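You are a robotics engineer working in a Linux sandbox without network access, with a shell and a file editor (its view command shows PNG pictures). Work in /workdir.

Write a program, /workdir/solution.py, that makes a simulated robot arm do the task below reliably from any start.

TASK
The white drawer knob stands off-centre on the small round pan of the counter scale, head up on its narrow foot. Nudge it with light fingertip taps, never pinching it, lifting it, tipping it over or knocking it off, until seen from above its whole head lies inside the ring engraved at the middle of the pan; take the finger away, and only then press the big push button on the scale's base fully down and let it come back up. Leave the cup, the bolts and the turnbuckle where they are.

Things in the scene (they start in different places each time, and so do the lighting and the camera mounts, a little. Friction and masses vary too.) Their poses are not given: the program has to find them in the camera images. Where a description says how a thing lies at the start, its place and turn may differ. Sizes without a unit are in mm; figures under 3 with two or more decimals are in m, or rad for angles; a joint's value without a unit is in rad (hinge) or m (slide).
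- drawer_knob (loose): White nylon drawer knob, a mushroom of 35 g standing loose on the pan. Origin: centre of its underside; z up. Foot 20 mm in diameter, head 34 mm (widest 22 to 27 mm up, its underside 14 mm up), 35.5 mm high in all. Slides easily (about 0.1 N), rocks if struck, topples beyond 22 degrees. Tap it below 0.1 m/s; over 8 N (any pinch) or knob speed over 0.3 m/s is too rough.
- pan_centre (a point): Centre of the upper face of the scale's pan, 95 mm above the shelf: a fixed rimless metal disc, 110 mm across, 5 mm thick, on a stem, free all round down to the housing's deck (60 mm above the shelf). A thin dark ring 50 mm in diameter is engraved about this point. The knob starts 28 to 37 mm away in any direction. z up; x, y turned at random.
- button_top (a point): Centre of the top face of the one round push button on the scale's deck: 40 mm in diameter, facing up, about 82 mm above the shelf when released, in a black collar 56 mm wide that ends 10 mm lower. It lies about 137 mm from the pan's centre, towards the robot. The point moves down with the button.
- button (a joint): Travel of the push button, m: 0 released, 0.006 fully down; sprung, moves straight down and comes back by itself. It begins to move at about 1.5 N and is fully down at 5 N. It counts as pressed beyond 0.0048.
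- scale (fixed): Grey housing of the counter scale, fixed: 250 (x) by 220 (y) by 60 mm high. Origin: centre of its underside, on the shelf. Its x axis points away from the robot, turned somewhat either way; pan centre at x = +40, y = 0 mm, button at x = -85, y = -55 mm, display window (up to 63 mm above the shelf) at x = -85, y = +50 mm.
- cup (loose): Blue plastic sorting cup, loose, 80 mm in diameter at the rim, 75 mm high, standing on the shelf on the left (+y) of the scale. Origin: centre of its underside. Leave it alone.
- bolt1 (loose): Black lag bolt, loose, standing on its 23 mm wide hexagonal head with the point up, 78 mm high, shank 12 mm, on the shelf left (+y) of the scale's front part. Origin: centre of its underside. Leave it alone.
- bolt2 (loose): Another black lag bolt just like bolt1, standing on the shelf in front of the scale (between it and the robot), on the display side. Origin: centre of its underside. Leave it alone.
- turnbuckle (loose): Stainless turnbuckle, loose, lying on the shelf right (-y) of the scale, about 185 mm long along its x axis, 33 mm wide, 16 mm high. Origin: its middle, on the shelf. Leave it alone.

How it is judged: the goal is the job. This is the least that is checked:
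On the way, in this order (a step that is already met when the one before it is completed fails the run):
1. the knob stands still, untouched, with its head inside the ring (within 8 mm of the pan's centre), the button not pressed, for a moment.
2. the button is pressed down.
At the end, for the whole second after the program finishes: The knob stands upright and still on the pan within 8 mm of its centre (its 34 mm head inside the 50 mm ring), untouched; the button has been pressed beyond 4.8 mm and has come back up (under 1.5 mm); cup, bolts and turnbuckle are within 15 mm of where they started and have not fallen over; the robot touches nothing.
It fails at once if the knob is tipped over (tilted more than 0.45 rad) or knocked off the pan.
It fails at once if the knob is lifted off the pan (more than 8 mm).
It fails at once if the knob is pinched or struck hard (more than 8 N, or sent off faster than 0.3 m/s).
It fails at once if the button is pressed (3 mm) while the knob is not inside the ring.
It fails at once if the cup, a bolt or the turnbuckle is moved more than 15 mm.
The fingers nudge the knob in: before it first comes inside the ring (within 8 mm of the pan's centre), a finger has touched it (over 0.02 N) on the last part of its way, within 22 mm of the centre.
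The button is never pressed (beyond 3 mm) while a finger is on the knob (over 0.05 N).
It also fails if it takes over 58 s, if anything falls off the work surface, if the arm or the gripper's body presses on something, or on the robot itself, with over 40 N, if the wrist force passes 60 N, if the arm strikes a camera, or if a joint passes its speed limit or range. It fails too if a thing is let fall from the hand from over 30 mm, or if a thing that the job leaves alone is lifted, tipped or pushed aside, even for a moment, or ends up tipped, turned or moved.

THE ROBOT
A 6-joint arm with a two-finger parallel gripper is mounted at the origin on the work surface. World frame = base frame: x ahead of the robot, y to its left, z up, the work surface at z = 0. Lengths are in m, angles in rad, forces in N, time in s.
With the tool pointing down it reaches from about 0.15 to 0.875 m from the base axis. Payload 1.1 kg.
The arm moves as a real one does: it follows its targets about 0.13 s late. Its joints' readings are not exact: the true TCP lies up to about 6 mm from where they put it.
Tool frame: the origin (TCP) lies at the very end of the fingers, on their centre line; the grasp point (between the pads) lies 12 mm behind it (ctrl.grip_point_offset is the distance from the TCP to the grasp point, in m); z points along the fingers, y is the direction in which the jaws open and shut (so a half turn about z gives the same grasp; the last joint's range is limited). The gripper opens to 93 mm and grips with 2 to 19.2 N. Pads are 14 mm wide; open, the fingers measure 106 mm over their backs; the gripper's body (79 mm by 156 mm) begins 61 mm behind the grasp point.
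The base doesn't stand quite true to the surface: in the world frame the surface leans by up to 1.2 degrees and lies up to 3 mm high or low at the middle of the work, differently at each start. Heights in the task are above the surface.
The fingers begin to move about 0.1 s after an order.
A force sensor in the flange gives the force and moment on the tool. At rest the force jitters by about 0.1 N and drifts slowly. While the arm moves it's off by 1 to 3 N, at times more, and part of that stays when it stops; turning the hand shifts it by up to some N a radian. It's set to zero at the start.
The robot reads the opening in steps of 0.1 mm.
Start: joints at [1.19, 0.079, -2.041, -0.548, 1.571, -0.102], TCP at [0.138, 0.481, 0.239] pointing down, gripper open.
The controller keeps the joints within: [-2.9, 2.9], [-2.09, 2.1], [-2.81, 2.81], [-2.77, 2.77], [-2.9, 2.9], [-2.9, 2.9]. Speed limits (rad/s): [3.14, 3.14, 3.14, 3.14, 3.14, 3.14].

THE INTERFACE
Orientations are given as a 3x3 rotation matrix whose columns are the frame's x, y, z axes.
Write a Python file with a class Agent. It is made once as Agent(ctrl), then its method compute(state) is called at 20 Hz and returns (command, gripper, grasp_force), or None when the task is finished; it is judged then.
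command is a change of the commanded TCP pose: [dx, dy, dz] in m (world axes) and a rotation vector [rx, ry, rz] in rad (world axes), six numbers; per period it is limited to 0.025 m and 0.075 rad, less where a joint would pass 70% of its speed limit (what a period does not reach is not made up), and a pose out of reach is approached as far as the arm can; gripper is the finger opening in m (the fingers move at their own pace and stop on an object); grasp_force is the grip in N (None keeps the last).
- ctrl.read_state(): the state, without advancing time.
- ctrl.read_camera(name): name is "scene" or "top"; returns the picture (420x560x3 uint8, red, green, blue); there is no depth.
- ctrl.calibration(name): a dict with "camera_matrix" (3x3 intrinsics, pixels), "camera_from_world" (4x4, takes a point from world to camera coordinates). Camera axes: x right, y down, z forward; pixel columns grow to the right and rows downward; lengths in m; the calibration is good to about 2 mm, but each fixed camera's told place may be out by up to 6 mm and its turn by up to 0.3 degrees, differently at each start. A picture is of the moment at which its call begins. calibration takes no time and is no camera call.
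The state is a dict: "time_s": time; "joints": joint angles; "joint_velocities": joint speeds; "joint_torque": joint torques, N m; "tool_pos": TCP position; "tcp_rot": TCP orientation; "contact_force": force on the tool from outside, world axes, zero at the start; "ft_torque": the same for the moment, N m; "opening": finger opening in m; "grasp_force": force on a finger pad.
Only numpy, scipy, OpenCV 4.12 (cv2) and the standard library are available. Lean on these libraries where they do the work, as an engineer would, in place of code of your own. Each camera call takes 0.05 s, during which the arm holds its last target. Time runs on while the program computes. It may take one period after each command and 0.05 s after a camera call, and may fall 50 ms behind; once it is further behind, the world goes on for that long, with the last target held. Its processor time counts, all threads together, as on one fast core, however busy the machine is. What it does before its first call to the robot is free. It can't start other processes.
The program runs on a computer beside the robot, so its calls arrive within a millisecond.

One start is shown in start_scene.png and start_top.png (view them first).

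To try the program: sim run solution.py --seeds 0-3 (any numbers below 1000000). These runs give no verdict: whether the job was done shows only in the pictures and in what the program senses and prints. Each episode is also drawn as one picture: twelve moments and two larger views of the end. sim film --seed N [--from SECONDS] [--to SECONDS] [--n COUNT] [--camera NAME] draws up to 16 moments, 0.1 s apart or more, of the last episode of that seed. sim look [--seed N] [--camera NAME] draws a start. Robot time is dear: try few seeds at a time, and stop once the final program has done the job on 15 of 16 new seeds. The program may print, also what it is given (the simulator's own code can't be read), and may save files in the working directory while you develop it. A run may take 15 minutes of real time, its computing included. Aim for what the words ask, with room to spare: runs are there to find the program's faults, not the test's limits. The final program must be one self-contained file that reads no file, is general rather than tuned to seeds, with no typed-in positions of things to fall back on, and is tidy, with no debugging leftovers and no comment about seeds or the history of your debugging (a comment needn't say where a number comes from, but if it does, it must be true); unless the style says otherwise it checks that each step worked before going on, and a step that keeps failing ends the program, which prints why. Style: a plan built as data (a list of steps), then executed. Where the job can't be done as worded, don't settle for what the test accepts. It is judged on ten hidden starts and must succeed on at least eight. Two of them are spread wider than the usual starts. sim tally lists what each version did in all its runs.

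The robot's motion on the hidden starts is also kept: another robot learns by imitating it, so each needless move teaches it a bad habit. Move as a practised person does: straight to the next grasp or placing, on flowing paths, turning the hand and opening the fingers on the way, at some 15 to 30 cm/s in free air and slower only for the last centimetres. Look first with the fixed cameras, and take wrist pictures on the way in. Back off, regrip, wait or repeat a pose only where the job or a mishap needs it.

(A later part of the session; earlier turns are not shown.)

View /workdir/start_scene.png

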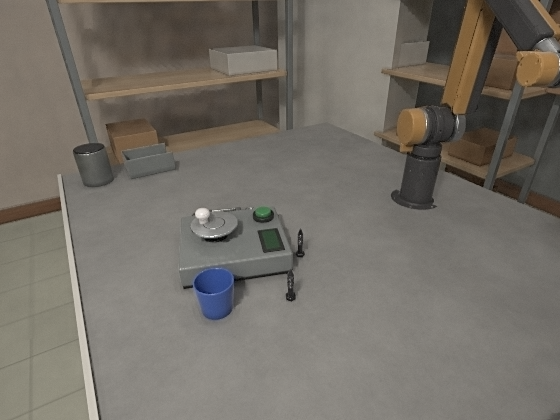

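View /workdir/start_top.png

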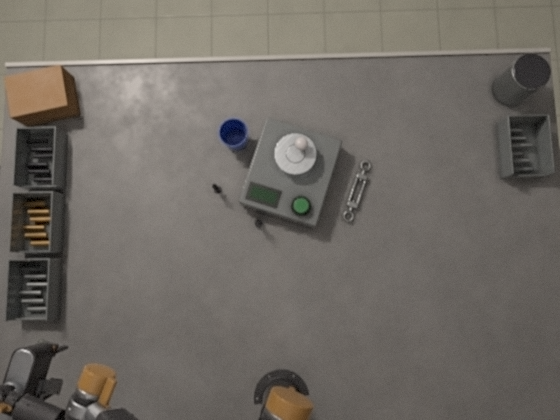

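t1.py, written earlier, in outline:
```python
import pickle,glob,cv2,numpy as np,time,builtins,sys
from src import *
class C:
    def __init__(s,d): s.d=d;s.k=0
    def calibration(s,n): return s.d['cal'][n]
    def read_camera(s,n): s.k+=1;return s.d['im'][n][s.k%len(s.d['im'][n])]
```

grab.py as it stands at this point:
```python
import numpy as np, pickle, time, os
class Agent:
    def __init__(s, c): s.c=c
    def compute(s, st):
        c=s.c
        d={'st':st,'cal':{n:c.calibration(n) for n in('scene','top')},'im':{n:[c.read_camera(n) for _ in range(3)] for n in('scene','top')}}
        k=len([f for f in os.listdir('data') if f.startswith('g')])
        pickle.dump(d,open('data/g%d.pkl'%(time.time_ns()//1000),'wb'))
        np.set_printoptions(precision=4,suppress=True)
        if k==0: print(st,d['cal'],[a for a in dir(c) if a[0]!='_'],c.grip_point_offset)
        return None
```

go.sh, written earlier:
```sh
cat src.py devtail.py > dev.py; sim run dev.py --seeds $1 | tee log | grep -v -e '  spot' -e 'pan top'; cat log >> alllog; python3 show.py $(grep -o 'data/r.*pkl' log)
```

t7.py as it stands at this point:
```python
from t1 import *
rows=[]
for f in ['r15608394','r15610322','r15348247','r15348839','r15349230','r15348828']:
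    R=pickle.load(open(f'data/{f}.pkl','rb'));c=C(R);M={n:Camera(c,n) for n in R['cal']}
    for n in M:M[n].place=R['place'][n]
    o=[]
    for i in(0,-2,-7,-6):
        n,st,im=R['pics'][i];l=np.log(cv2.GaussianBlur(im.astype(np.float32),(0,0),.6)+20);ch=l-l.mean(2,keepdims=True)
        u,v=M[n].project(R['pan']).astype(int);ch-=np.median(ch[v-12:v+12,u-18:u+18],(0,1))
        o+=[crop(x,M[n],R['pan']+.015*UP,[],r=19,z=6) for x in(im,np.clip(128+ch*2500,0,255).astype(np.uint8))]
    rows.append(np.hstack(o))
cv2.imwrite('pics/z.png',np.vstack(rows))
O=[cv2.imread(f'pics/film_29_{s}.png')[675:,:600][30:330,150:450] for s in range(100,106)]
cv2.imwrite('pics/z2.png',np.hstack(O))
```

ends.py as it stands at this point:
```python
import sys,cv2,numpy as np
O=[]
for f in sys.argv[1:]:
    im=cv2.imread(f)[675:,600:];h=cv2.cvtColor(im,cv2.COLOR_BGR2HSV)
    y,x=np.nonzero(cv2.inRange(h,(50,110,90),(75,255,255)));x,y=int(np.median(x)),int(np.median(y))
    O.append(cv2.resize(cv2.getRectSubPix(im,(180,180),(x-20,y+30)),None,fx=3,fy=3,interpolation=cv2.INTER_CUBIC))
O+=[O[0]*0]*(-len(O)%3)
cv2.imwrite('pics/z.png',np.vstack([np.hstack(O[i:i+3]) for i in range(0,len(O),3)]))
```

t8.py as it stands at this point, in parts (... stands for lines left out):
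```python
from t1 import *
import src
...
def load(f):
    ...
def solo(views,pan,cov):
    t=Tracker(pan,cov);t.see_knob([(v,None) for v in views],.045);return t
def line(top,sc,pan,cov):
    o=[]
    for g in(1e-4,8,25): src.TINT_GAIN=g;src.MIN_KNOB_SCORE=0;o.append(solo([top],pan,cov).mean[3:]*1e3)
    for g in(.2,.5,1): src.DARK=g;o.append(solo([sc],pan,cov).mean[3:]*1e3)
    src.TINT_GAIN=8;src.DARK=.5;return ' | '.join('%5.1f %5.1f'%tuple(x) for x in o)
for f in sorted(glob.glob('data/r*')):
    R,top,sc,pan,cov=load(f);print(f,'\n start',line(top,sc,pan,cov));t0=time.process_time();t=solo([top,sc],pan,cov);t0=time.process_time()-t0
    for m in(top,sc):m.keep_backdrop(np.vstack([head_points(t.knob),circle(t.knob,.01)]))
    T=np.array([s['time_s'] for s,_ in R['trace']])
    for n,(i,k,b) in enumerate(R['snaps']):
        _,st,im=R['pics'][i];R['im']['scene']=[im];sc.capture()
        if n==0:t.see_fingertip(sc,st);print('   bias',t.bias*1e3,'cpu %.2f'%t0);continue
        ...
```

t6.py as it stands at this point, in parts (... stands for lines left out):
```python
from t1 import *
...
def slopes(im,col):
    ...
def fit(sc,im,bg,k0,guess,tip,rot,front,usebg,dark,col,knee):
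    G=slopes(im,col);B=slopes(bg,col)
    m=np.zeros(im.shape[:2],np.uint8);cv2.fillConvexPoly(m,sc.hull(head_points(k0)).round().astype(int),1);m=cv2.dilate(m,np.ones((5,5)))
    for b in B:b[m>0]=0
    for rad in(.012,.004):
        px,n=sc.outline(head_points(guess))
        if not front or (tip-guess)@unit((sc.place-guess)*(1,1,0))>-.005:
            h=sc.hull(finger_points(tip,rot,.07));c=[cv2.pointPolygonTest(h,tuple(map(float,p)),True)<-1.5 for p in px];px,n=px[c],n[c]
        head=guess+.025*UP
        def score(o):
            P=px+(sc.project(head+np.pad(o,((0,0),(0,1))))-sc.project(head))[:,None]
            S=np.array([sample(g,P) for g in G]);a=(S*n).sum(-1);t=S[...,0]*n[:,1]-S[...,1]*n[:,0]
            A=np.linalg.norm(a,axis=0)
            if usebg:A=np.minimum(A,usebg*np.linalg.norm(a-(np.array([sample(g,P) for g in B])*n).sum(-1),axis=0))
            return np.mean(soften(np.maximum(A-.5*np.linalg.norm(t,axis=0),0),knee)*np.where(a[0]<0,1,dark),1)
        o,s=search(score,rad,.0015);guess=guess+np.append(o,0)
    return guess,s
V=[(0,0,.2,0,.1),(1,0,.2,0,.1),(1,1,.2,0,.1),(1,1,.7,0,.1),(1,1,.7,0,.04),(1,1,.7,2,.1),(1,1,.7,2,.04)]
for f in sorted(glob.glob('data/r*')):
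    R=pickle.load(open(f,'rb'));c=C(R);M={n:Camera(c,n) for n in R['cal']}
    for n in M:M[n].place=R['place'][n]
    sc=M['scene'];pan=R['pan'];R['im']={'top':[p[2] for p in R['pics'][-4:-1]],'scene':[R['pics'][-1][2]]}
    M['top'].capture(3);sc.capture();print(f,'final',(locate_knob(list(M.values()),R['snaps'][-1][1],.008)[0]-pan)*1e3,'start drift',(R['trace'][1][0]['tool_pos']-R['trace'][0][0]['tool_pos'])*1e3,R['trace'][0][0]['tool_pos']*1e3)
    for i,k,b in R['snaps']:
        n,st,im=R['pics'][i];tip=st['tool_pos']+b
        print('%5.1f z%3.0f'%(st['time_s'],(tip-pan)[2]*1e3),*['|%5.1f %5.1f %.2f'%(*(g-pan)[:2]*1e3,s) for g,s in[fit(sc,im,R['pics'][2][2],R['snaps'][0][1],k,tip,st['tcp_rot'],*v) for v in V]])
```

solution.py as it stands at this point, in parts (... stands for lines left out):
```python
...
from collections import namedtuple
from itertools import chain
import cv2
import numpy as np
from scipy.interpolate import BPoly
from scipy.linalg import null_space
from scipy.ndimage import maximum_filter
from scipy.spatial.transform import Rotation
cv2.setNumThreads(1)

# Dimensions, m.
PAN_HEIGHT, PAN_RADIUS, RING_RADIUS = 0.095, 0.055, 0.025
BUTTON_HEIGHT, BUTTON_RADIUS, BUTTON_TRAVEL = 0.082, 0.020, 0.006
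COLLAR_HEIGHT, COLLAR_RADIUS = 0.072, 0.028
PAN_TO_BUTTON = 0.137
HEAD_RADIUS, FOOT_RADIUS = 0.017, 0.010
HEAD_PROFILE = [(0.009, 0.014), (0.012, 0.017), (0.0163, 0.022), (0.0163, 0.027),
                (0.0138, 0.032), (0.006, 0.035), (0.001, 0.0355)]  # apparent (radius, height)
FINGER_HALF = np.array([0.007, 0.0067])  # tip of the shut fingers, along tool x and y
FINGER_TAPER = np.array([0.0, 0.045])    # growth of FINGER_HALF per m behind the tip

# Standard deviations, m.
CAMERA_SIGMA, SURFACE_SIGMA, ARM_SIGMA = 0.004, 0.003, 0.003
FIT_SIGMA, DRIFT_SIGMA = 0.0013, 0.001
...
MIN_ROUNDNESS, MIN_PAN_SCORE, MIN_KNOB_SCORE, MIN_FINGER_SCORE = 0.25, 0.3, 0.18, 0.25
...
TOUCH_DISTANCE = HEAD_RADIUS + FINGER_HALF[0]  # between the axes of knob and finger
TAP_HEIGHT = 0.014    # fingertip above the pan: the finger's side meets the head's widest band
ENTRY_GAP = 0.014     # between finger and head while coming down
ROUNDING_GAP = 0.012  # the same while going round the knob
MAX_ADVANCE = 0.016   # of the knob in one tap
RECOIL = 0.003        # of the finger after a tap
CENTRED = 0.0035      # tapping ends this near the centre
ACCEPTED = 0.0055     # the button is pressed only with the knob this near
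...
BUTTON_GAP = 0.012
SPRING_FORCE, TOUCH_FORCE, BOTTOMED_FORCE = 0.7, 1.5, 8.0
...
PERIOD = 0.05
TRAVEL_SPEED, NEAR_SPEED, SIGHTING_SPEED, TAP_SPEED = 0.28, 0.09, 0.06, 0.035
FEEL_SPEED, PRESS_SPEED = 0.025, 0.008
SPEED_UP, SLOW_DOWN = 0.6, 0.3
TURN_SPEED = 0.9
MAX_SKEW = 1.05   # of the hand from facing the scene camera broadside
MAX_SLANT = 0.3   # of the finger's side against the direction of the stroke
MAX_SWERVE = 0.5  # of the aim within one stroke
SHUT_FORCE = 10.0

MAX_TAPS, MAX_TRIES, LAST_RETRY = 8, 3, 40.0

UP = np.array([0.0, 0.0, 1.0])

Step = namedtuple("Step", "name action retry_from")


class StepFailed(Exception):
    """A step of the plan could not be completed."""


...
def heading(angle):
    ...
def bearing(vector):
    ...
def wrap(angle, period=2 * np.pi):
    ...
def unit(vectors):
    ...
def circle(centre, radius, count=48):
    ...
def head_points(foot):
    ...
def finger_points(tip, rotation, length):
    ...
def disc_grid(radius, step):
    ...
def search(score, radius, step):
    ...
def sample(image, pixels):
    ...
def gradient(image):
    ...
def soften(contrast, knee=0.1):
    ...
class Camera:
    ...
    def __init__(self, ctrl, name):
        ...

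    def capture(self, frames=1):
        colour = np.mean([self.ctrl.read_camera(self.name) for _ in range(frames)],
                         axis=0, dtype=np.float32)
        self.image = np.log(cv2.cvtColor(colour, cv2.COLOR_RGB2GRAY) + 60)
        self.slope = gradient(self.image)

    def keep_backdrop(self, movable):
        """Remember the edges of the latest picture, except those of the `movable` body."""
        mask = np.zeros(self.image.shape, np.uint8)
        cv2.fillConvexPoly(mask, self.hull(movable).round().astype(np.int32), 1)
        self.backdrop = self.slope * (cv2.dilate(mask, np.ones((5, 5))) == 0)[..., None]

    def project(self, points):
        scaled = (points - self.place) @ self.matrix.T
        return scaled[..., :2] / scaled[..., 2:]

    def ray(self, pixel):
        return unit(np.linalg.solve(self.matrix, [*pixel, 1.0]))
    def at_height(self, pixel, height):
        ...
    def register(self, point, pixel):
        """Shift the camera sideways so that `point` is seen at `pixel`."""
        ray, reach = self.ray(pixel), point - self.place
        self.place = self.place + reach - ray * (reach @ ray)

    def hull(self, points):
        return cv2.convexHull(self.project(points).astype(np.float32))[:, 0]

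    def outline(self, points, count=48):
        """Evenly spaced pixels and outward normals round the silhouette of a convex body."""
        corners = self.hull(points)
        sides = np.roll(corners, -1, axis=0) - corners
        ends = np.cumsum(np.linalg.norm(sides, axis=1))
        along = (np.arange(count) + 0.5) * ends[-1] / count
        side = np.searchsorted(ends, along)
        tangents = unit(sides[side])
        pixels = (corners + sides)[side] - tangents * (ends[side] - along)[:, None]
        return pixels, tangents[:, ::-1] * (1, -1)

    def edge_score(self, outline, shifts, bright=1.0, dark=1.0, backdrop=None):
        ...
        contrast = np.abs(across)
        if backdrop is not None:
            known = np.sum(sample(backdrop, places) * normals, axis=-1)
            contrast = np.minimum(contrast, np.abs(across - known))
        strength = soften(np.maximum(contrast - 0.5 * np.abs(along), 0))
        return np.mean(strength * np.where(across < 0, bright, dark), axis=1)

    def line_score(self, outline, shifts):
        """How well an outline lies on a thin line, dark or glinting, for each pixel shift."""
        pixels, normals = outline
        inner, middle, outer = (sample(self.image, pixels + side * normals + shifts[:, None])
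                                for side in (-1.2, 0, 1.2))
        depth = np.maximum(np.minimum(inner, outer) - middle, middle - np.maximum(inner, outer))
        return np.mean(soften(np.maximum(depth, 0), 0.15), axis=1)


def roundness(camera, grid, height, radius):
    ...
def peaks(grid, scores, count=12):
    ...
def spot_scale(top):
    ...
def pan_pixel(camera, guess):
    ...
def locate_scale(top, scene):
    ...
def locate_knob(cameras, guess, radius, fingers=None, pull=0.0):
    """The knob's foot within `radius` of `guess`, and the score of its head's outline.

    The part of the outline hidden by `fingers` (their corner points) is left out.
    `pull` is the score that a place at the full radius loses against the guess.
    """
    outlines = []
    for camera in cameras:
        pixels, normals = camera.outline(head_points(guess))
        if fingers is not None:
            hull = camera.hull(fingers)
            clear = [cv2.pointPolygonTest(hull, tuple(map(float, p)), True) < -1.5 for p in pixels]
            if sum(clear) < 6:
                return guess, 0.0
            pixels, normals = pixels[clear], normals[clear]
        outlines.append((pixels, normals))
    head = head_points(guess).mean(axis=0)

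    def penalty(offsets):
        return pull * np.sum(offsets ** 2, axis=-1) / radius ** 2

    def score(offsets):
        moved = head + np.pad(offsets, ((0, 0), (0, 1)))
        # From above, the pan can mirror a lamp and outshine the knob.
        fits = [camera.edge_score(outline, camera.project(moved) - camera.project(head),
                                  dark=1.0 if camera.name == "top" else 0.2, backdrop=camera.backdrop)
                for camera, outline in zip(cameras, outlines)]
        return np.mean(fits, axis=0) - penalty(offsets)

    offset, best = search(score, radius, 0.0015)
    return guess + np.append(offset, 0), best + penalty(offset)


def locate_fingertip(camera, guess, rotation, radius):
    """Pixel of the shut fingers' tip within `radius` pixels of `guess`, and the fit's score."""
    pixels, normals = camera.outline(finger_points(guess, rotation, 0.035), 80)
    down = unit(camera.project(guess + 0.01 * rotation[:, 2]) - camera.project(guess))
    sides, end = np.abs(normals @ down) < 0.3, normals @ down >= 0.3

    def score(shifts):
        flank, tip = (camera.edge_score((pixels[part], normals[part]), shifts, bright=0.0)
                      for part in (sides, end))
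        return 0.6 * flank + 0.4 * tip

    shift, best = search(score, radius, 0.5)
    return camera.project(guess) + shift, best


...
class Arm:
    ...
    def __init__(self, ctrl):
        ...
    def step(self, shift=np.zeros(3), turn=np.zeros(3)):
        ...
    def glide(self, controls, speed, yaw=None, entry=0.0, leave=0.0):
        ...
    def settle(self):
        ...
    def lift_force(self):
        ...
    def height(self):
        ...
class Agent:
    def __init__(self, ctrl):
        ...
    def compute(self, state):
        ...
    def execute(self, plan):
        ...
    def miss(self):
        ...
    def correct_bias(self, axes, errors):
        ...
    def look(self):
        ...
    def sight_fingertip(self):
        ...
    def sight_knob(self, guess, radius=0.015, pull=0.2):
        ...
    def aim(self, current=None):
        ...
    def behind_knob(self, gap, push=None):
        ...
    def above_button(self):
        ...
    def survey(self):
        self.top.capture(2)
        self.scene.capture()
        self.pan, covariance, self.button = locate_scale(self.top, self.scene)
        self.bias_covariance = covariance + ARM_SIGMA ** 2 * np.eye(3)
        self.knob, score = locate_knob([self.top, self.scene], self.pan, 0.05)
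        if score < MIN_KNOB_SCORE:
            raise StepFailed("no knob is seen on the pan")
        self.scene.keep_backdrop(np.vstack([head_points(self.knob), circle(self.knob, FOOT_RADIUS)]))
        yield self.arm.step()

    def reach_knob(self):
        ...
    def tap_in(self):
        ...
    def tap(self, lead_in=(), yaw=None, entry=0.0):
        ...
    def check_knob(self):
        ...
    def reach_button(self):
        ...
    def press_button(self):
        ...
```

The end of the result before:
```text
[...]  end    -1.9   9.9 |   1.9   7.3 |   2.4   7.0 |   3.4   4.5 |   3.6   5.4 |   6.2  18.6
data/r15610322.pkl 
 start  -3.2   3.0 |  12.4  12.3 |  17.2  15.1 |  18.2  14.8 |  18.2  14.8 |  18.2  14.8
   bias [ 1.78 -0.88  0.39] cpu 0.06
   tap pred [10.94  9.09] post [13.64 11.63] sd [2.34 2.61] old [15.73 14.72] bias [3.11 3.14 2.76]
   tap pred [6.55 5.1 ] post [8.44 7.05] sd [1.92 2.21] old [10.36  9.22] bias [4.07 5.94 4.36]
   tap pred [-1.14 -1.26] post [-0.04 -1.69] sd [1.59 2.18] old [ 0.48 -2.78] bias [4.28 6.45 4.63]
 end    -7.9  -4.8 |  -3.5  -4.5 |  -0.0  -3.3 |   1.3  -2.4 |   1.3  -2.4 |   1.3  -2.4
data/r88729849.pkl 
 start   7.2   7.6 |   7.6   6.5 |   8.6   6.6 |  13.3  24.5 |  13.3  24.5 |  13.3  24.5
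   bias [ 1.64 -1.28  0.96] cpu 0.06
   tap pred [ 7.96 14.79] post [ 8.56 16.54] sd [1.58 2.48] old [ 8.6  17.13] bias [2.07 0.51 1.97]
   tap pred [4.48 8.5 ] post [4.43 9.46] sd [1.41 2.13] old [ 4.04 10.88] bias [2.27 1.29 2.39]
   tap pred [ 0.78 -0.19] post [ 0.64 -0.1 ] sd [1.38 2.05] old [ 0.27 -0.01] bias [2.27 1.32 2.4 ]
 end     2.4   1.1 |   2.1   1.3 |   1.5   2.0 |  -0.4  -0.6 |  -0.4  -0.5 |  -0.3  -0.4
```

```bash
cd /workdir; cat > t9.py <<'E'
from t1 import *
import src
builtins.LOG=lambda *a:0
ax=np.arange(-45,45.1,1)/1e3;off=np.dstack(np.meshgrid(ax,ax)).reshape(-1,2);rows=[]
for f in 'r88729849 r15348828 r13767048 r13771934 r15348247 r13783118 r15348839 r15349230 r15608394 r15610322'.split():
    R=pickle.load(open(f'data/{f}.pkl','rb'));R['im']={'top':[p[2] for p in R['pics'][:2]],'scene':[R['pics'][2][2]]};c=C(R)
    top,sc=Camera(c,'top'),Camera(c,'scene');top.capture(2);sc.capture();pan,cov,b=locate_scale(top,sc);o=[];src.DARK=.3
    for e in(0,1):
        if e:R['im']={'top':[R['pics'][-2][2]],'scene':[R['pics'][-1][2]]};top.capture();sc.capture()
        out=top.outline(head_points(pan));h=pan+.025*UP;sh=top.project(h+np.pad(off,((0,0),(0,1))))-top.project(h)
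        src.TINT_GAIN=25;ts=top.tint_slope(circle(pan,.04))
        a=edge_score(top.slope*2,out,sh);t=edge_score(ts,out,sh,dark=0);t2=edge_score(ts,out,sh,dark=-1);s=knob_scores(sc,pan,pan,off)[0]
        print(f,e,' | '.join('%5.0f %5.0f %.2f'%(*off[m.argmax()]*1e3,m.max()) for m in(a,t,t2,(a+t2)/2,s)))
        o+=[cv2.resize(cv2.applyColorMap(np.clip(m.reshape(91,91).T[::-1,::-1]*400,0,255).astype(np.uint8),cv2.COLORMAP_TURBO),None,fx=1.8,fy=1.8) for m in(a,t2,(a+t2)/2,s)]
    rows.append(np.hstack(o))
cv2.imwrite('pics/z.png',np.vstack(rows))
E
python3 t9.py
```

View /workdir/pics/z.png

```text
r88729849 0    15    27 0.58 |    15    19 0.28 |    15    19 0.26 |    15    20 0.26 |    13    24 0.57
r88729849 1     0     1 0.59 |     0    -8 0.26 |     2    -8 0.24 |     0    10 0.30 |     0    -1 0.52
r15348828 0     9    10 0.60 |    15     5 0.47 |    15     5 0.47 |    10     8 0.41 |    10     8 0.52
r15348828 1    -1     2 0.66 |     7    -3 0.41 |     7    -3 0.41 |    -4     9 0.39 |     0     0 0.56
r13767048 0    12     4 0.53 |    10    -4 0.46 |    10    -4 0.46 |    12    -1 0.38 |    11     4 0.65
r13767048 1     2     0 0.56 |     0    -7 0.43 |     0    -7 0.43 |     4     2 0.38 |     2     1 0.63
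r13771934 0     8    -1 0.64 |     3    -6 0.52 |     3    -6 0.52 |     8     0 0.47 |     8    -3 0.61
r13771934 1    -1     2 0.66 |    -7     3 0.44 |    -7     3 0.44 |     1     3 0.47 |    -1     2 0.62
r15348247 0   -23    -7 0.57 |   -17    -8 0.35 |   -17    -8 0.35 |   -22    -7 0.39 |   -24    -7 0.42
r15348247 1     1     1 0.62 |     7     1 0.38 |     7     1 0.38 |     3     1 0.41 |     0     1 0.47
r13783118 0    20   -22 0.62 |    17   -17 0.39 |    17   -17 0.39 |    19   -20 0.44 |    19   -22 0.58
r13783118 1     0     1 0.58 |     1    -6 0.49 |     1    -6 0.49 |     0     1 0.48 |     0     0 0.57
r15348839 0   -12   -22 0.58 |    -4   -23 0.39 |    -4   -23 0.39 |   -12   -23 0.39 |   -12   -22 0.42
r15348839 1     0    -2 0.65 |     7    -4 0.37 |     7    -4 0.37 |     0    -6 0.37 |    -1    -2 0.48
r15349230 0     2    -9 0.60 |     2   -10 0.60 |     2   -10 0.60 |     2    -9 0.60 |     6   -10 0.54
r15349230 1   -29    -6 0.58 |    -2     1 0.59 |    -2     1 0.59 |    -2     1 0.57 |     1     0 0.54
r15608394 0   -37    25 0.47 |     0    21 0.62 |     0    21 0.62 |     2    22 0.43 |     3    17 0.35
r15608394 1   -10    20 0.44 |     2     7 0.60 |     2     7 0.60 |     2     7 0.44 |     4     4 0.37
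r15610322 0    -5     8 0.48 |    17    15 0.59 |    17    15 0.59 |    18    15 0.50 |    18    15 0.59
r15610322 1   -20   -13 0.51 |    -1    -4 0.56 |    -1    -4 0.56 |     3    -1 0.44 |     1    -3 0.60
```

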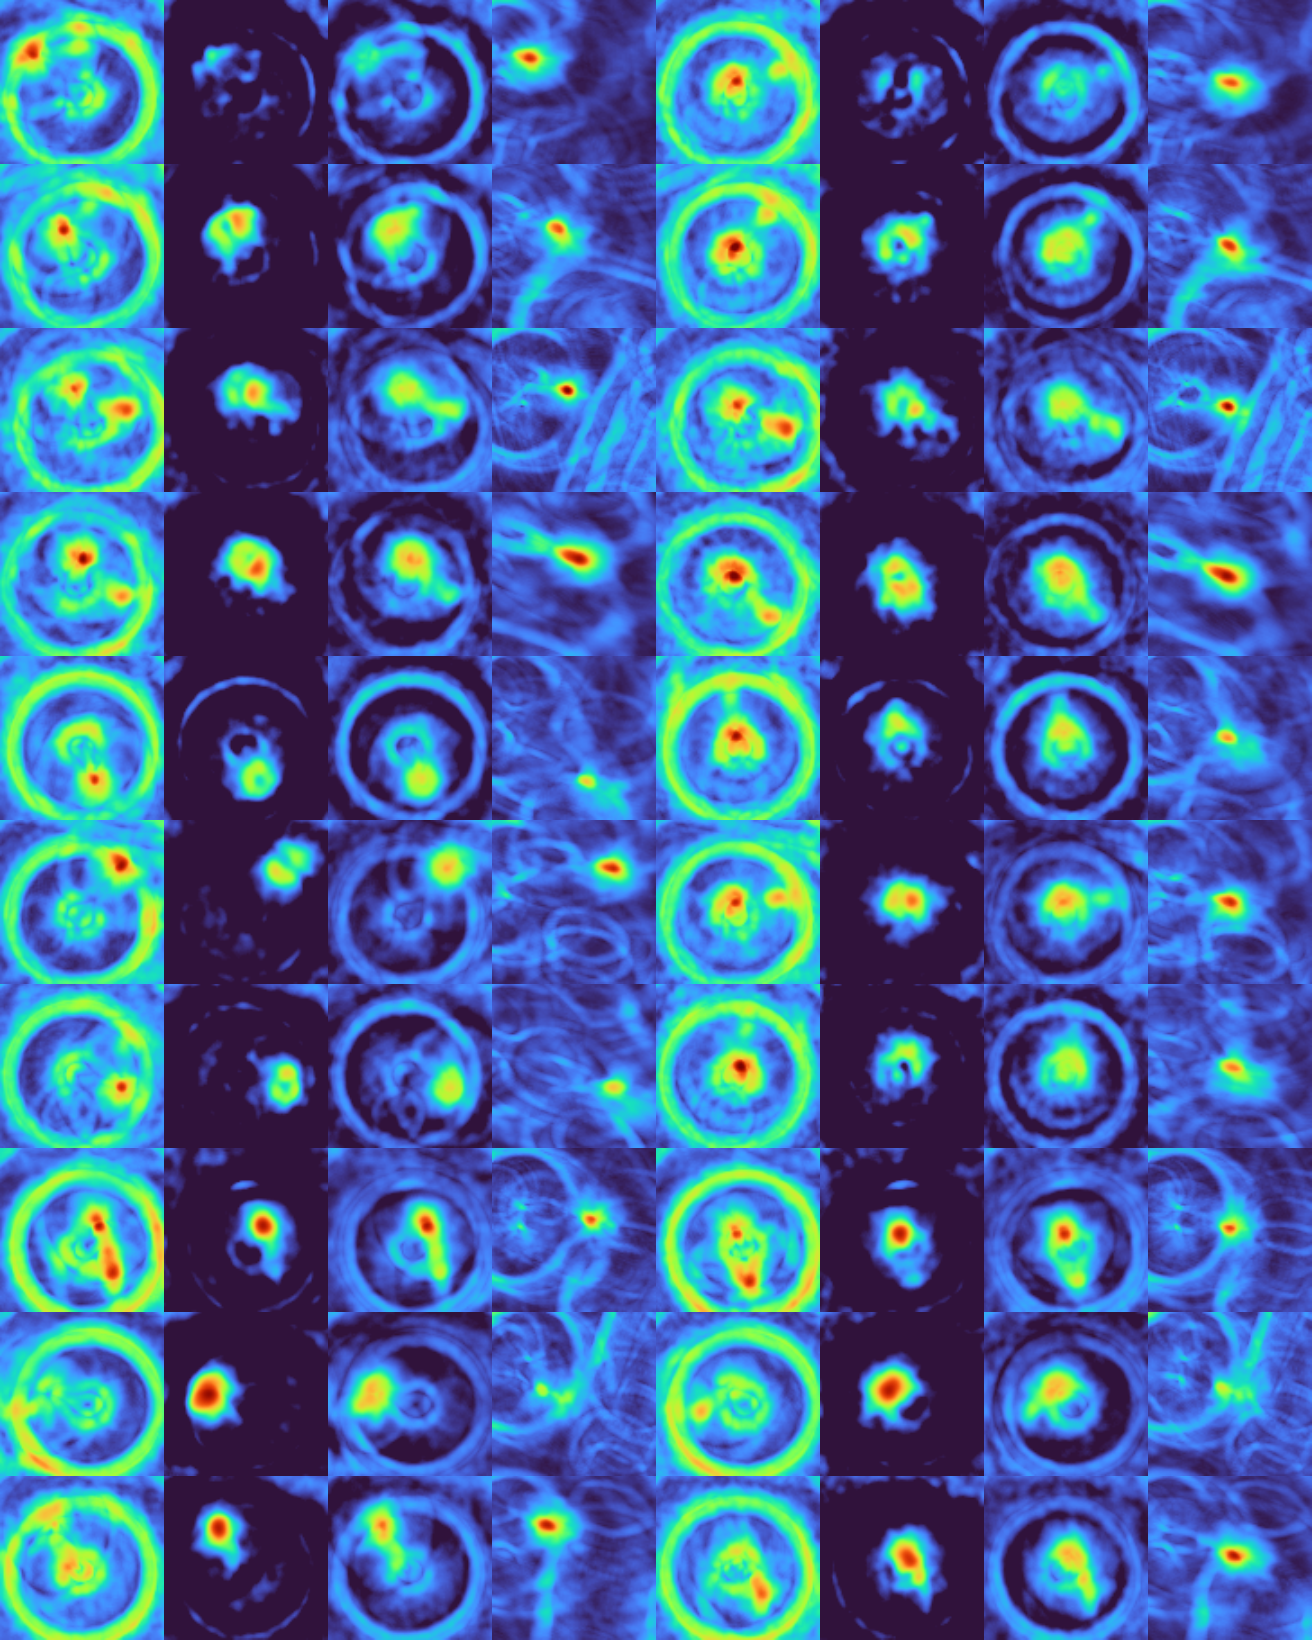

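```bash
cd /workdir; python3 - <<'E'
s=open('src.py').read()
i=s.index("        # From above the pan mirrors");j=s.index("    return scores, clear.mean()")
s=s[:i]+'''        # The knob is brighter than the pan, unless the pan mirrors a lamp: then their hues differ.
        cues = TOP_GAIN * camera.slope, camera.tint_slope(circle(pan, 0.75 * PAN_RADIUS))
        scores = np.maximum(*(edge_score(cue, outline, shifts, dark=DARK_WEIGHT) for cue in cues))
    else:
        scores = edge_score(camera.slope, outline, shifts, dark=DARK_WEIGHT,
                            backdrop=camera.backdrop)
'''+s[j:]
s=s.replace("DARK = 0.5\n","").replace("TINT_GAIN = 8.0       # weight of hue against brightness\n","TINT_GAIN = 25.0      # weight of hue against brightness\nTOP_GAIN = 2.5        # makes up for the top camera's softer edges\nDARK_WEIGHT = 0.35    # of edges at which the knob is darker than what lies behind it\n").replace("0.04, 0.37","0.04, 0.28")
s=s.replace("""        for camera in cameras:
            camera.keep_backdrop(""","        self.scene.keep_backdrop(")
open('src.py','w').write(s)
t=open('t8.py').read()
i=t.index("    o=[]");j=t.index("for f in sorted")
t=t[:i]+"    return ' | '.join('%5.1f %5.1f'%tuple(solo(v,pan,cov).mean[3:]*1e3) for v in([top],[sc],[top,sc]))\n"+t[j:]
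open('t8.py','w').write(t)
E
python3 t8.py | grep -v -e tap -e bias -e data| paste - - ; sh go.sh 101,102,105
```

View /workdir/pics/z.png

```text
wrist cap seen at [57.87 99.87] [(0.2, array([ 64.3 , 113.09])), (0.25, array([ 49.5 , 102.08])), (0.3, array([32.56, 89.48])), (0.35, array([12.97, 74.91]))]	 start  11.4   3.3 |  10.9   3.6 |  11.2   3.9
 end     2.3  -0.1 |   1.9   1.1 |   2.2   0.7	 start   8.9  10.0 |   9.6   8.8 |   9.3   9.5
 end     7.7   8.0 |   8.0   7.2 |   7.9   7.8	 start   8.4  -0.7 |   8.7  -2.0 |   8.6  -0.9
 end    -1.1   2.0 |  -1.0   2.0 |  -1.0   1.9	 start -22.9  -7.1 | -24.1  -7.1 | -23.7  -7.1
 end     2.7   2.0 |   1.8   2.2 |   2.4   2.1	 start -11.7 -22.0 | -11.9 -22.1 | -11.8 -22.0
 end    -0.3  -0.8 |  -1.1  -1.4 |  -0.7  -0.9	 start  20.5 -21.9 |  18.8 -21.2 |  19.3 -21.6
 end    -0.2   1.0 |   0.1  -0.1 |   0.0   0.6	 start -22.9  -7.1 | -24.1  -7.1 | -23.7  -7.1
 end     1.1   0.9 |   0.2   1.4 |   0.6   1.2	 start   8.9  10.0 |   9.6   8.8 |   9.3   9.5
 end    -0.6   1.6 |   0.4   0.4 |   0.0   0.9	 start -11.7 -22.0 | -11.9 -22.1 | -11.8 -22.0
 end    -0.3  -1.6 |  -1.1  -1.8 |  -0.7  -1.7	 start   2.1 -10.5 |   5.8  -9.6 |   4.7  -9.5
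 end    -3.0   0.4 |   1.0  -0.0 |   0.2   0.3	 start  -0.9  21.0 |   2.4  12.0 |   1.4  18.7
 end     1.9   7.1 |   3.5   4.8 |   3.4   5.4	 start  16.3  15.1 |  18.2  14.8 |  17.9  14.9
 end    -0.9  -4.1 |   1.3  -2.4 |   1.0  -2.9	 start  16.0  27.3 |  13.3  24.5 |  14.4  26.2
 end     0.4   0.8 |  -0.4  -0.6 |   0.1   0.5	
seed 101: ran (13.62 s, 0.12 s of it while the program computed)
  peaks (forces smoothed over 0.04 s; joint_speed as a share of its limit): {'wrist_N': 15.1, 'joint_speed': 0.27}
  printed:
    pan scene [-1.17  0.42] 0.99
    raw ([27.5, 23.8], 0.44, 1.0) ([-8.8, 17.5], 0.35, 1.0)
       -> knob [-4.23 20.82] sd [11.49  5.55] bias [0. 0. 0.]
    survey [ 0.64 -0.02  0.09]
    finger [-1.42  0.25] 0.8
    raw ([-3.5, 12.3], 0.2, 0.46)
       -> knob [-3.78 11.38] sd [5.3  3.99] bias [ 3.01 -0.2   0.11]
    tap 4.83 dir -79.0 adv 10.62
    raw ([-0.5, 0.3], 0.3, 0.5)
       -> knob [-1.58  0.79] sd [3.01 2.88] bias [ 2.89 -0.65 -0.14]
    tap 5.83 dir -72.0 adv 11.11
    raw ([28.4, -19.2], 0.41, 1.0) ([-2.8, -0.5], 0.32, 1.0)
       -> knob [-0.74 -0.19] sd [1.82 1.88] bias [ 2.77 -1.11 -0.39]
    press 9.29 [3.24 2.22 1.08] z error -4.14
    Done: knob 0.8 mm from the centre, button pressed and released.
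    AUDIT t=10.0
    raw ([-4.5, -3.9], 0.42, 1.0) ([-3.2, 1.1], 0.35, 1.0)
       -> knob [-1.56 -0.19] sd [2.25 2.19] bias [ 2.77 -1.11 -0.39]
    data/r16849631.pkl
seed 102: ran (13.22 s, 0.12 s of it while the program computed)
  peaks (forces smoothed over 0.04 s; joint_speed as a share of its limit): {'wrist_N': 17.29, 'joint_speed': 0.33}
  printed:
    pan scene [ 1.92 -1.75] 0.77
    raw ([0.0, 20.0], 0.62, 1.0) ([3.8, 17.5], 0.35, 1.0)
       -> knob [ 1.4  18.66] sd [1.83 1.71] bias [0. 0. 0.]
    survey [0.59 0.13 0.1 ]
    finger [-0.33  0.33] 0.76
    raw ([2.0, 14.9], 0.35, 0.42)
       -> knob [ 0.49 12.12] sd [2.03 2.76] bias [1.79 2.08 1.2 ]
    tap 4.42 dir -94.0 adv 9.36
    raw ([1.3, 3.5], 0.31, 0.46)
       -> knob [0.04 1.83] sd [2.41 2.46] bias [2.19 2.89 1.8 ]
    tap 5.38 dir -92.0 adv 11.88
    raw ([0.0, 6.8], 0.59, 1.0) ([1.3, 4.3], 0.34, 1.0)
       -> knob [1.39 4.29] sd [1.5  1.53] bias [2.72 3.95 2.6 ]
    press 11.22 [2.87 1.95 1.86] z error -1.94
    Done: knob 4.5 mm from the centre, button pressed and released.
    AUDIT t=9.3
    raw ([0.1, 6.8], 0.58, 1.0) ([1.4, 4.3], 0.35, 1.0)
       -> knob [1.77 4.55] sd [1.67 1.65] bias [2.72 3.95 2.6 ]
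    data/r16849489.pkl
seed 105: ran (14.47 s, 0.12 s of it while the program computed)
  peaks (forces smoothed over 0.04 s; joint_speed as a share of its limit): {'wrist_N': 18.39, 'joint_speed': 0.26}
  printed:
    pan scene [ 1.92 -5.75] 0.58
    raw ([16.2, 15.0], 0.59, 1.0) ([18.8, 15.0], 0.59, 1.0)
       -> knob [17.89 14.94] sd [1.58 1.69] bias [0. 0. 0.]
    survey [ 0.62 -0.03  0.1 ]
    finger [-1.08 -0.25] 0.72
    raw ([13.5, 13.2], 0.41, 0.48)
       -> knob [12.35 10.62] sd [2.03 2.35] bias [3.15 2.78 2.79]
    tap 5.08 dir -140.0 adv 11.66
    raw ([9.4, 9.7], 0.51, 0.48)
       -> knob [8.72 7.78] sd [1.59 1.91] bias [4.08 5.36 4.25]
    tap 5.92 dir -139.0 adv 8.14
    raw ([2.1, 0.8], 0.33, 0.46)
       -> knob [1.56 0.54] sd [1.49 1.96] bias [4.2  5.65 4.4 ]
    tap 6.83 dir -138.0 adv 11.68
    raw ([1.6, 0.5], 0.58, 1.0) ([2.8, 0.5], 0.61, 1.0)
       -> knob [2.28 0.06] sd [1.4  1.48] bias [4.21 5.66 4.4 ]
    press 12.62 [3.17 2.43 1.93] z error 0.59
    Done: knob 2.3 mm from the centre, button pressed and released.
    AUDIT t=10.8
    raw ([1.0, 0.1], 0.6, 1.0) ([2.3, 0.1], 0.6, 1.0)
       -> knob [ 2.08 -0.31] sd [1.53 1.64] bias [4.21 5.66 4.4 ]
    data/r16850651.pkl
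seed 101 drawn, picture: /workdir/pics/film_34_101.png
seed 102 drawn, picture: /workdir/pics/film_34_102.png
seed 105 drawn, picture: /workdir/pics/film_34_105.png
3 run
```

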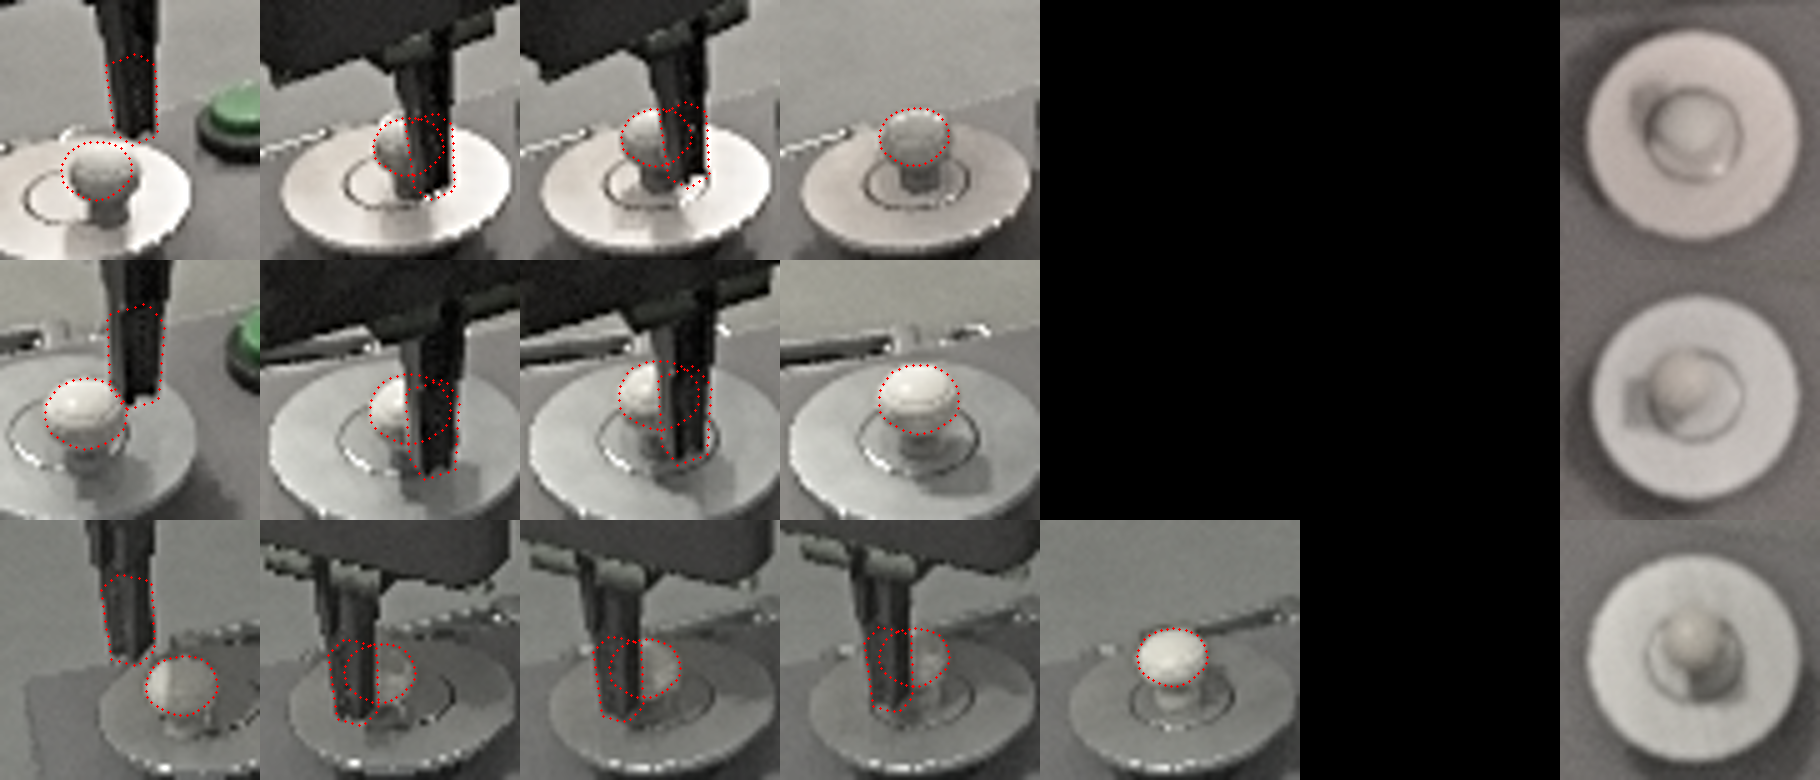

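```bash
cd /workdir; sim run grab.py --seeds 20-35 | tail -1; python3 - <<'E'
s=open('src.py').read()
def rep(a,b):
    global s
    assert s.count(a)==1,(s.count(a),a); s=s.replace(a,b)
i=s.index("def knob_scores");j=s.index("def locate_fingertip")
s=s[:i]+'''def knob_scores(camera, pan, guess, offsets, obstacle=None):
    """Score of the knob's outline at each offset from `guess`, and the share of it in view.

    The part of the outline hidden by `obstacle` (points of a convex body) is left out.
    The knob is brighter than the pan unless the pan mirrors a lamp; the better reading counts.
    """
    points = head_points(guess)
    whole = camera.outline(points)
    head = camera.unhidden(whole, obstacle)
    share = len(head[0]) / len(whole[0])
    if share < MIN_SHARE:
        return np.zeros(len(offsets)), 0.0
    middle = points.mean(axis=0)
    shifts = camera.project(middle + np.pad(offsets, ((0, 0), (0, 1)))) - camera.project(middle)
    if camera.name == "top":
        # Against glare, the knob differs from the pan in hue.
        on_pan = camera.mask(circle(pan, PAN_RADIUS), -2)
        tint = camera.tint_slope(circle(pan, 0.75 * PAN_RADIUS))
        plain, glare = (edge_score(cue * on_pan, head, shifts, dark=DARK_WEIGHT)
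                        for cue in (TOP_GAIN * camera.slope, tint))
    else:
        # Against glare, the foot and all but the crown of the head are dark.
        stem = np.vstack([circle(guess + z * UP, FOOT_RADIUS) for z in (0, FOOT_HEIGHT)])
        foot = camera.unhidden(camera.unhidden(camera.outline(stem, 32), points), obstacle)
        pixels, normals = (np.vstack(parts) for parts in zip(head, foot))
        crown = normals @ unit(camera.project(middle) - camera.project(guess)) > 0.3
        plain = edge_score(camera.slope, head, shifts, dark=DARK_WEIGHT, backdrop=camera.backdrop)
        glare = edge_score(camera.slope, (pixels, normals), shifts, bright=1.0 * crown,
                           backdrop=camera.backdrop)
    DBG.append((plain,glare))
    return np.maximum(plain, glare), share


'''+s[j:]
i=s.index("    def keep_backdrop");j=s.index("    def project")
s=s[:i]+'''    def keep_backdrop(self, movable):
        """Remember the edges of the latest picture, except those of the `movable` body."""
        self.backdrop = self.slope * ~self.mask(movable, 2)

'''+s[j:]
rep("    def outline(",'''    def mask(self, points, margin):
        """Silhouette of a convex body, grown (or shrunk) by `margin` pixels."""
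        mask = np.zeros(self.image.shape, np.uint8)
        cv2.fillConvexPoly(mask, self.hull(points).round().astype(np.int32), 1)
        resize = cv2.dilate if margin > 0 else cv2.erode
        return resize(mask, None, iterations=abs(margin))[..., None] > 0

    def outline(''')
rep("    def line_score",'''    def unhidden(self, outline, obstacle):
        """The part of an outline that is well clear of a convex body, if there is one."""
        if obstacle is None:
            return outline
        pixels, normals = outline
        hull = self.hull(obstacle)
        clear = np.array([cv2.pointPolygonTest(hull, p, True) for p in pixels.tolist()]) < -1.5
        return pixels[clear], normals[clear]

    def line_score''')
rep("HEAD_RADIUS, FOOT_RADIUS = 0.017, 0.010","HEAD_RADIUS, FOOT_RADIUS, FOOT_HEIGHT = 0.017, 0.010, 0.014")
rep("EVIDENCE_GAIN = 35.0","MIN_SHARE = 0.1       # of the knob's outline that has to be in view\nEVIDENCE_GAIN = 35.0")
rep("UP = np.array([0.0, 0.0, 1.0])\n","UP = np.array([0.0, 0.0, 1.0])\nDBG=[]\n")
rep("        after = np.cov(","        weights *= np.linalg.norm(offsets - offsets[weights.argmax()], axis=1) < 0.01  # main peak\n        after = np.cov(")
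rep("camera.capture(2)","camera.capture(3 if camera is self.top else 1)");rep("self.top.capture()","self.top.capture(2)")
rep("""        for camera in cameras:
            camera.capture(3 if camera is self.top else 1)
""","""        self.top.capture(3)
        self.scene.capture()
""")
open('src.py','w').write(s)
E
cat > t10.py <<'E'
from t1 import *
import src
LG=[];builtins.LOG=lambda *a:LG.append(a);O=[]
ax=.00125*np.arange(-36,37);off=np.dstack(np.meshgrid(ax,ax)).reshape(-1,2)
def ev(tag,top,sc,pan,cov):
    DBG.clear();t=Tracker(pan,cov);t.see_knob([(top,None),(sc,None)],.04501)
    print('%2d'%(len(O)//2),tag,' | '.join('%5.1f %5.1f %.2f'%(*off[m.argmax()]*1e3,m.max()) for p in DBG for m in p),'=>',t.mean[3:]*1e3,'r %.0f'%(t.miss*1e3),np.sqrt(np.diag(t.covariance)[3:])*1e3)
    O.extend(crop(m.colour.astype(np.uint8),m,t.knob+.012*UP,[head_points(t.knob),circle(pan,.025)],r=18,z=5) for m in(top,sc))
for f in sorted(glob.glob('data/g*')):
    c=C(pickle.load(open(f,'rb')));top,sc=Camera(c,'top'),Camera(c,'scene');top.capture(3);sc.capture();pan,cov,b=locate_scale(top,sc);ev('%.2f %5.2f p%.2f s%.0f'%(*pan[:2],LG[-1][3],np.linalg.norm(LG[-1][2])),top,sc,pan,cov)
for f in 'r16849631 r16849489 r15608394'.split():
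    R=pickle.load(open(f'data/{f}.pkl','rb'));R['im']={'top':[p[2] for p in R['pics'][:2]],'scene':[R['pics'][2][2]]};c=C(R)
    top,sc=Camera(c,'top'),Camera(c,'scene');top.capture(2);sc.capture();pan,cov,b=locate_scale(top,sc);ev(f+' start    ',top,sc,pan,cov)
    R['im']={'top':[p[2] for p in R['pics'][-3:-1]],'scene':[R['pics'][-1][2]]};top.capture(2);sc.capture();ev(f+' end      ',top,sc,pan,cov)
cv2.imwrite('pics/z.png',np.vstack([np.hstack(O[i:i+10]) for i in range(0,60,10)]))
E
python3 t10.py
```

View /workdir/pics/z.png

```text
16 run
 0 0.61  0.04 p0.68 s5   8.8  10.0 0.65 |  15.0   3.8 0.47 |  10.0   8.8 0.53 | -40.0 -17.5 0.25 => [9.35 9.53] r 13 [1.52 1.57]
 1 0.55 -0.16 p0.61 s2   8.8   0.0 0.69 |   3.8  -6.2 0.51 |   8.8  -2.5 0.62 |  25.0  37.5 0.31 => [ 8.86 -0.73] r 9 [1.56 1.63]
 2 0.69  0.18 p0.70 s5  11.2   3.8 0.59 |   8.8  -3.8 0.46 |  11.2   3.8 0.65 | -22.5 -16.2 0.25 => [11.11  3.88] r 12 [1.41 1.44]
 3 0.66 -0.10 p0.57 s4  15.0  26.2 0.49 |  16.2  18.8 0.29 |  12.5  23.8 0.57 |  36.2  45.0 0.23 => [13.78 25.38] r 29 [1.56 1.64]
 4 0.63 -0.09 p0.79 s2 -11.2 -22.5 0.63 |  -3.8 -23.8 0.39 | -11.2 -21.2 0.42 |  18.8  12.5 0.23 => [-11.68 -21.89] r 25 [1.53 1.58]
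 5 0.64  0.02 p0.77 s1 -23.8  -6.2 0.62 | -26.2  -2.5 0.35 | -23.8  -6.2 0.41 | -23.8  -6.2 0.23 => [-23.64  -6.67] r 25 [1.5  1.51]
 6 0.68 -0.06 p0.83 s3  18.8 -20.0 0.48 |  16.2 -16.2 0.38 |  18.8 -22.5 0.57 |  18.8 -18.8 0.20 => [ 18.9  -21.04] r 28 [1.46 1.63]
 7 0.70  0.12 p0.92 s3 -17.5  13.8 0.30 |   2.5 -10.0 0.60 |   6.2 -10.0 0.54 |  -2.5  31.2 0.24 => [ 4.82 -9.38] r 11 [1.6  1.55]
 8 0.69 -0.06 p0.67 s3  -5.0  -2.5 0.41 | -21.2  -3.8 0.28 | -16.2  -3.8 0.55 |  16.2  41.2 0.24 => [-16.22  -3.19] r 17 [1.97 2.24]
 9 0.57 -0.06 p0.79 s3  -5.0   7.5 0.41 | -31.2 -12.5 0.71 | -28.8 -12.5 0.42 | -28.8 -10.0 0.22 => [-29.85 -12.45] r 32 [1.69 1.77]
10 0.61 -0.09 p0.80 s3   0.0  -7.5 0.52 |  -2.5 -10.0 0.62 |   0.0 -10.0 0.58 |  21.2  37.5 0.25 => [-0.57 -9.8 ] r 10 [1.73 1.99]
11 0.72 -0.01 p0.91 s3 -28.8  10.0 0.53 | -25.0  16.2 0.21 | -28.8  12.5 0.42 | -27.5  13.8 0.37 => [-28.41  11.27] r 31 [1.55 1.66]
12 0.69  0.01 p0.68 s4 -11.2  -2.5 0.65 | -13.8  -8.8 0.43 | -12.5  -2.5 0.60 | -11.2   2.5 0.23 => [-11.97  -2.74] r 12 [1.5  1.55]
13 0.60 -0.09 p0.73 s3 -30.0   7.5 0.37 | -35.0   5.0 0.64 | -28.8   5.0 0.53 | -20.0  45.0 0.25 => [-30.35   4.19] r 31 [1.69 1.96]
14 0.64 -0.24 p0.71 s0  -3.8  10.0 0.35 | -20.0 -11.2 0.61 | -18.8 -11.2 0.39 | -18.8  45.0 0.24 => [-19.29 -11.02] r 22 [1.7  1.73]
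15 0.59 -0.08 p0.71 s5  13.8  12.5 0.73 |  21.2  12.5 0.28 |  15.0  11.2 0.45 |  17.5   2.5 0.23 => [14.46 12.43] r 19 [1.53 1.59]
16 0.59 -0.00 p0.63 s0   2.5  27.5 0.29 |  -3.8  27.5 0.58 |   1.2  25.0 0.38 |  -1.2  27.5 0.26 => [-0.96 25.84] r 26 [1.8  1.88]
17 0.65 -0.09 p0.79 s2  23.8  10.0 0.53 |  17.5   5.0 0.30 |  23.8   8.8 0.59 |   3.8  42.5 0.28 => [23.51  9.35] r 25 [1.47 1.65]
18 0.52 -0.12 p0.67 s4 -18.8  -1.2 0.65 | -12.5   3.8 0.23 | -17.5   0.0 0.38 | -15.0   2.5 0.32 => [-18.43  -1.39] r 18 [1.54 1.58]
19 0.53 -0.06 p0.95 s2  10.0  18.8 0.57 |   7.5  25.0 0.40 |   5.0  13.8 0.35 |  11.2  25.0 0.40 => [10.21 18.96] r 22 [1.48 1.77]
20 0.68  0.08 p0.93 s1 -20.0  11.2 0.67 | -16.2   8.8 0.43 | -20.0  10.0 0.44 | -17.5  10.0 0.28 => [-19.37  10.93] r 22 [1.53 1.56]
21 0.58 -0.10 p0.73 s3 -11.2   1.2 0.28 |  -2.5  22.5 0.60 |  -2.5  18.8 0.36 |  -2.5  21.2 0.28 => [-2.45 21.01] r 21 [1.86 1.88]
22 0.68  0.06 p0.80 s5  22.5   0.0 0.37 |  18.8  -5.0 0.45 |  18.8   0.0 0.56 |  20.0   2.5 0.21 => [18.84 -2.2 ] r 19 [1.61 2.4 ]
23 0.58  0.02 p0.78 s2  -5.0  30.0 0.63 |  -3.8  30.0 0.54 | -11.2  17.5 0.41 | -45.0  -6.2 0.33 => [-4.8  29.21] r 30 [1.71 1.64]
24 r16849631 start      -5.0  22.5 0.35 |  -7.5  27.5 0.31 |  -8.8  18.8 0.34 |  -5.0  28.8 0.47 => [-6.14 27.43] r 28 [1.64 2.37]
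25 r16849631 end        -3.8  -3.8 0.42 |   2.5   1.2 0.32 |  -2.5   1.2 0.37 |  -1.2   3.8 0.50 => [-1.48  2.23] r 3 [1.77 2.07]
26 r16849489 start      -5.0 -10.0 0.33 |   0.0  20.0 0.62 |   3.8  17.5 0.35 |   2.5  18.8 0.30 => [ 1.4  18.77] r 19 [1.82 1.78]
27 r16849489 end        -5.0  -8.8 0.38 |   0.0   6.2 0.58 |   1.2   3.8 0.36 |   6.2  31.2 0.40 => [1.67 4.36] r 5 [1.7  1.76]
28 r15608394 start      -5.0 -10.0 0.33 |   0.0  20.0 0.62 |   3.8  17.5 0.35 |   2.5  18.8 0.30 => [ 1.4  18.77] r 19 [1.82 1.78]
29 r15608394 end        -5.0  -8.8 0.33 |   1.2   7.5 0.60 |   3.8   3.8 0.37 |   6.2  31.2 0.36 => [3.21 5.3 ] r 6 [1.74 1.78]
```

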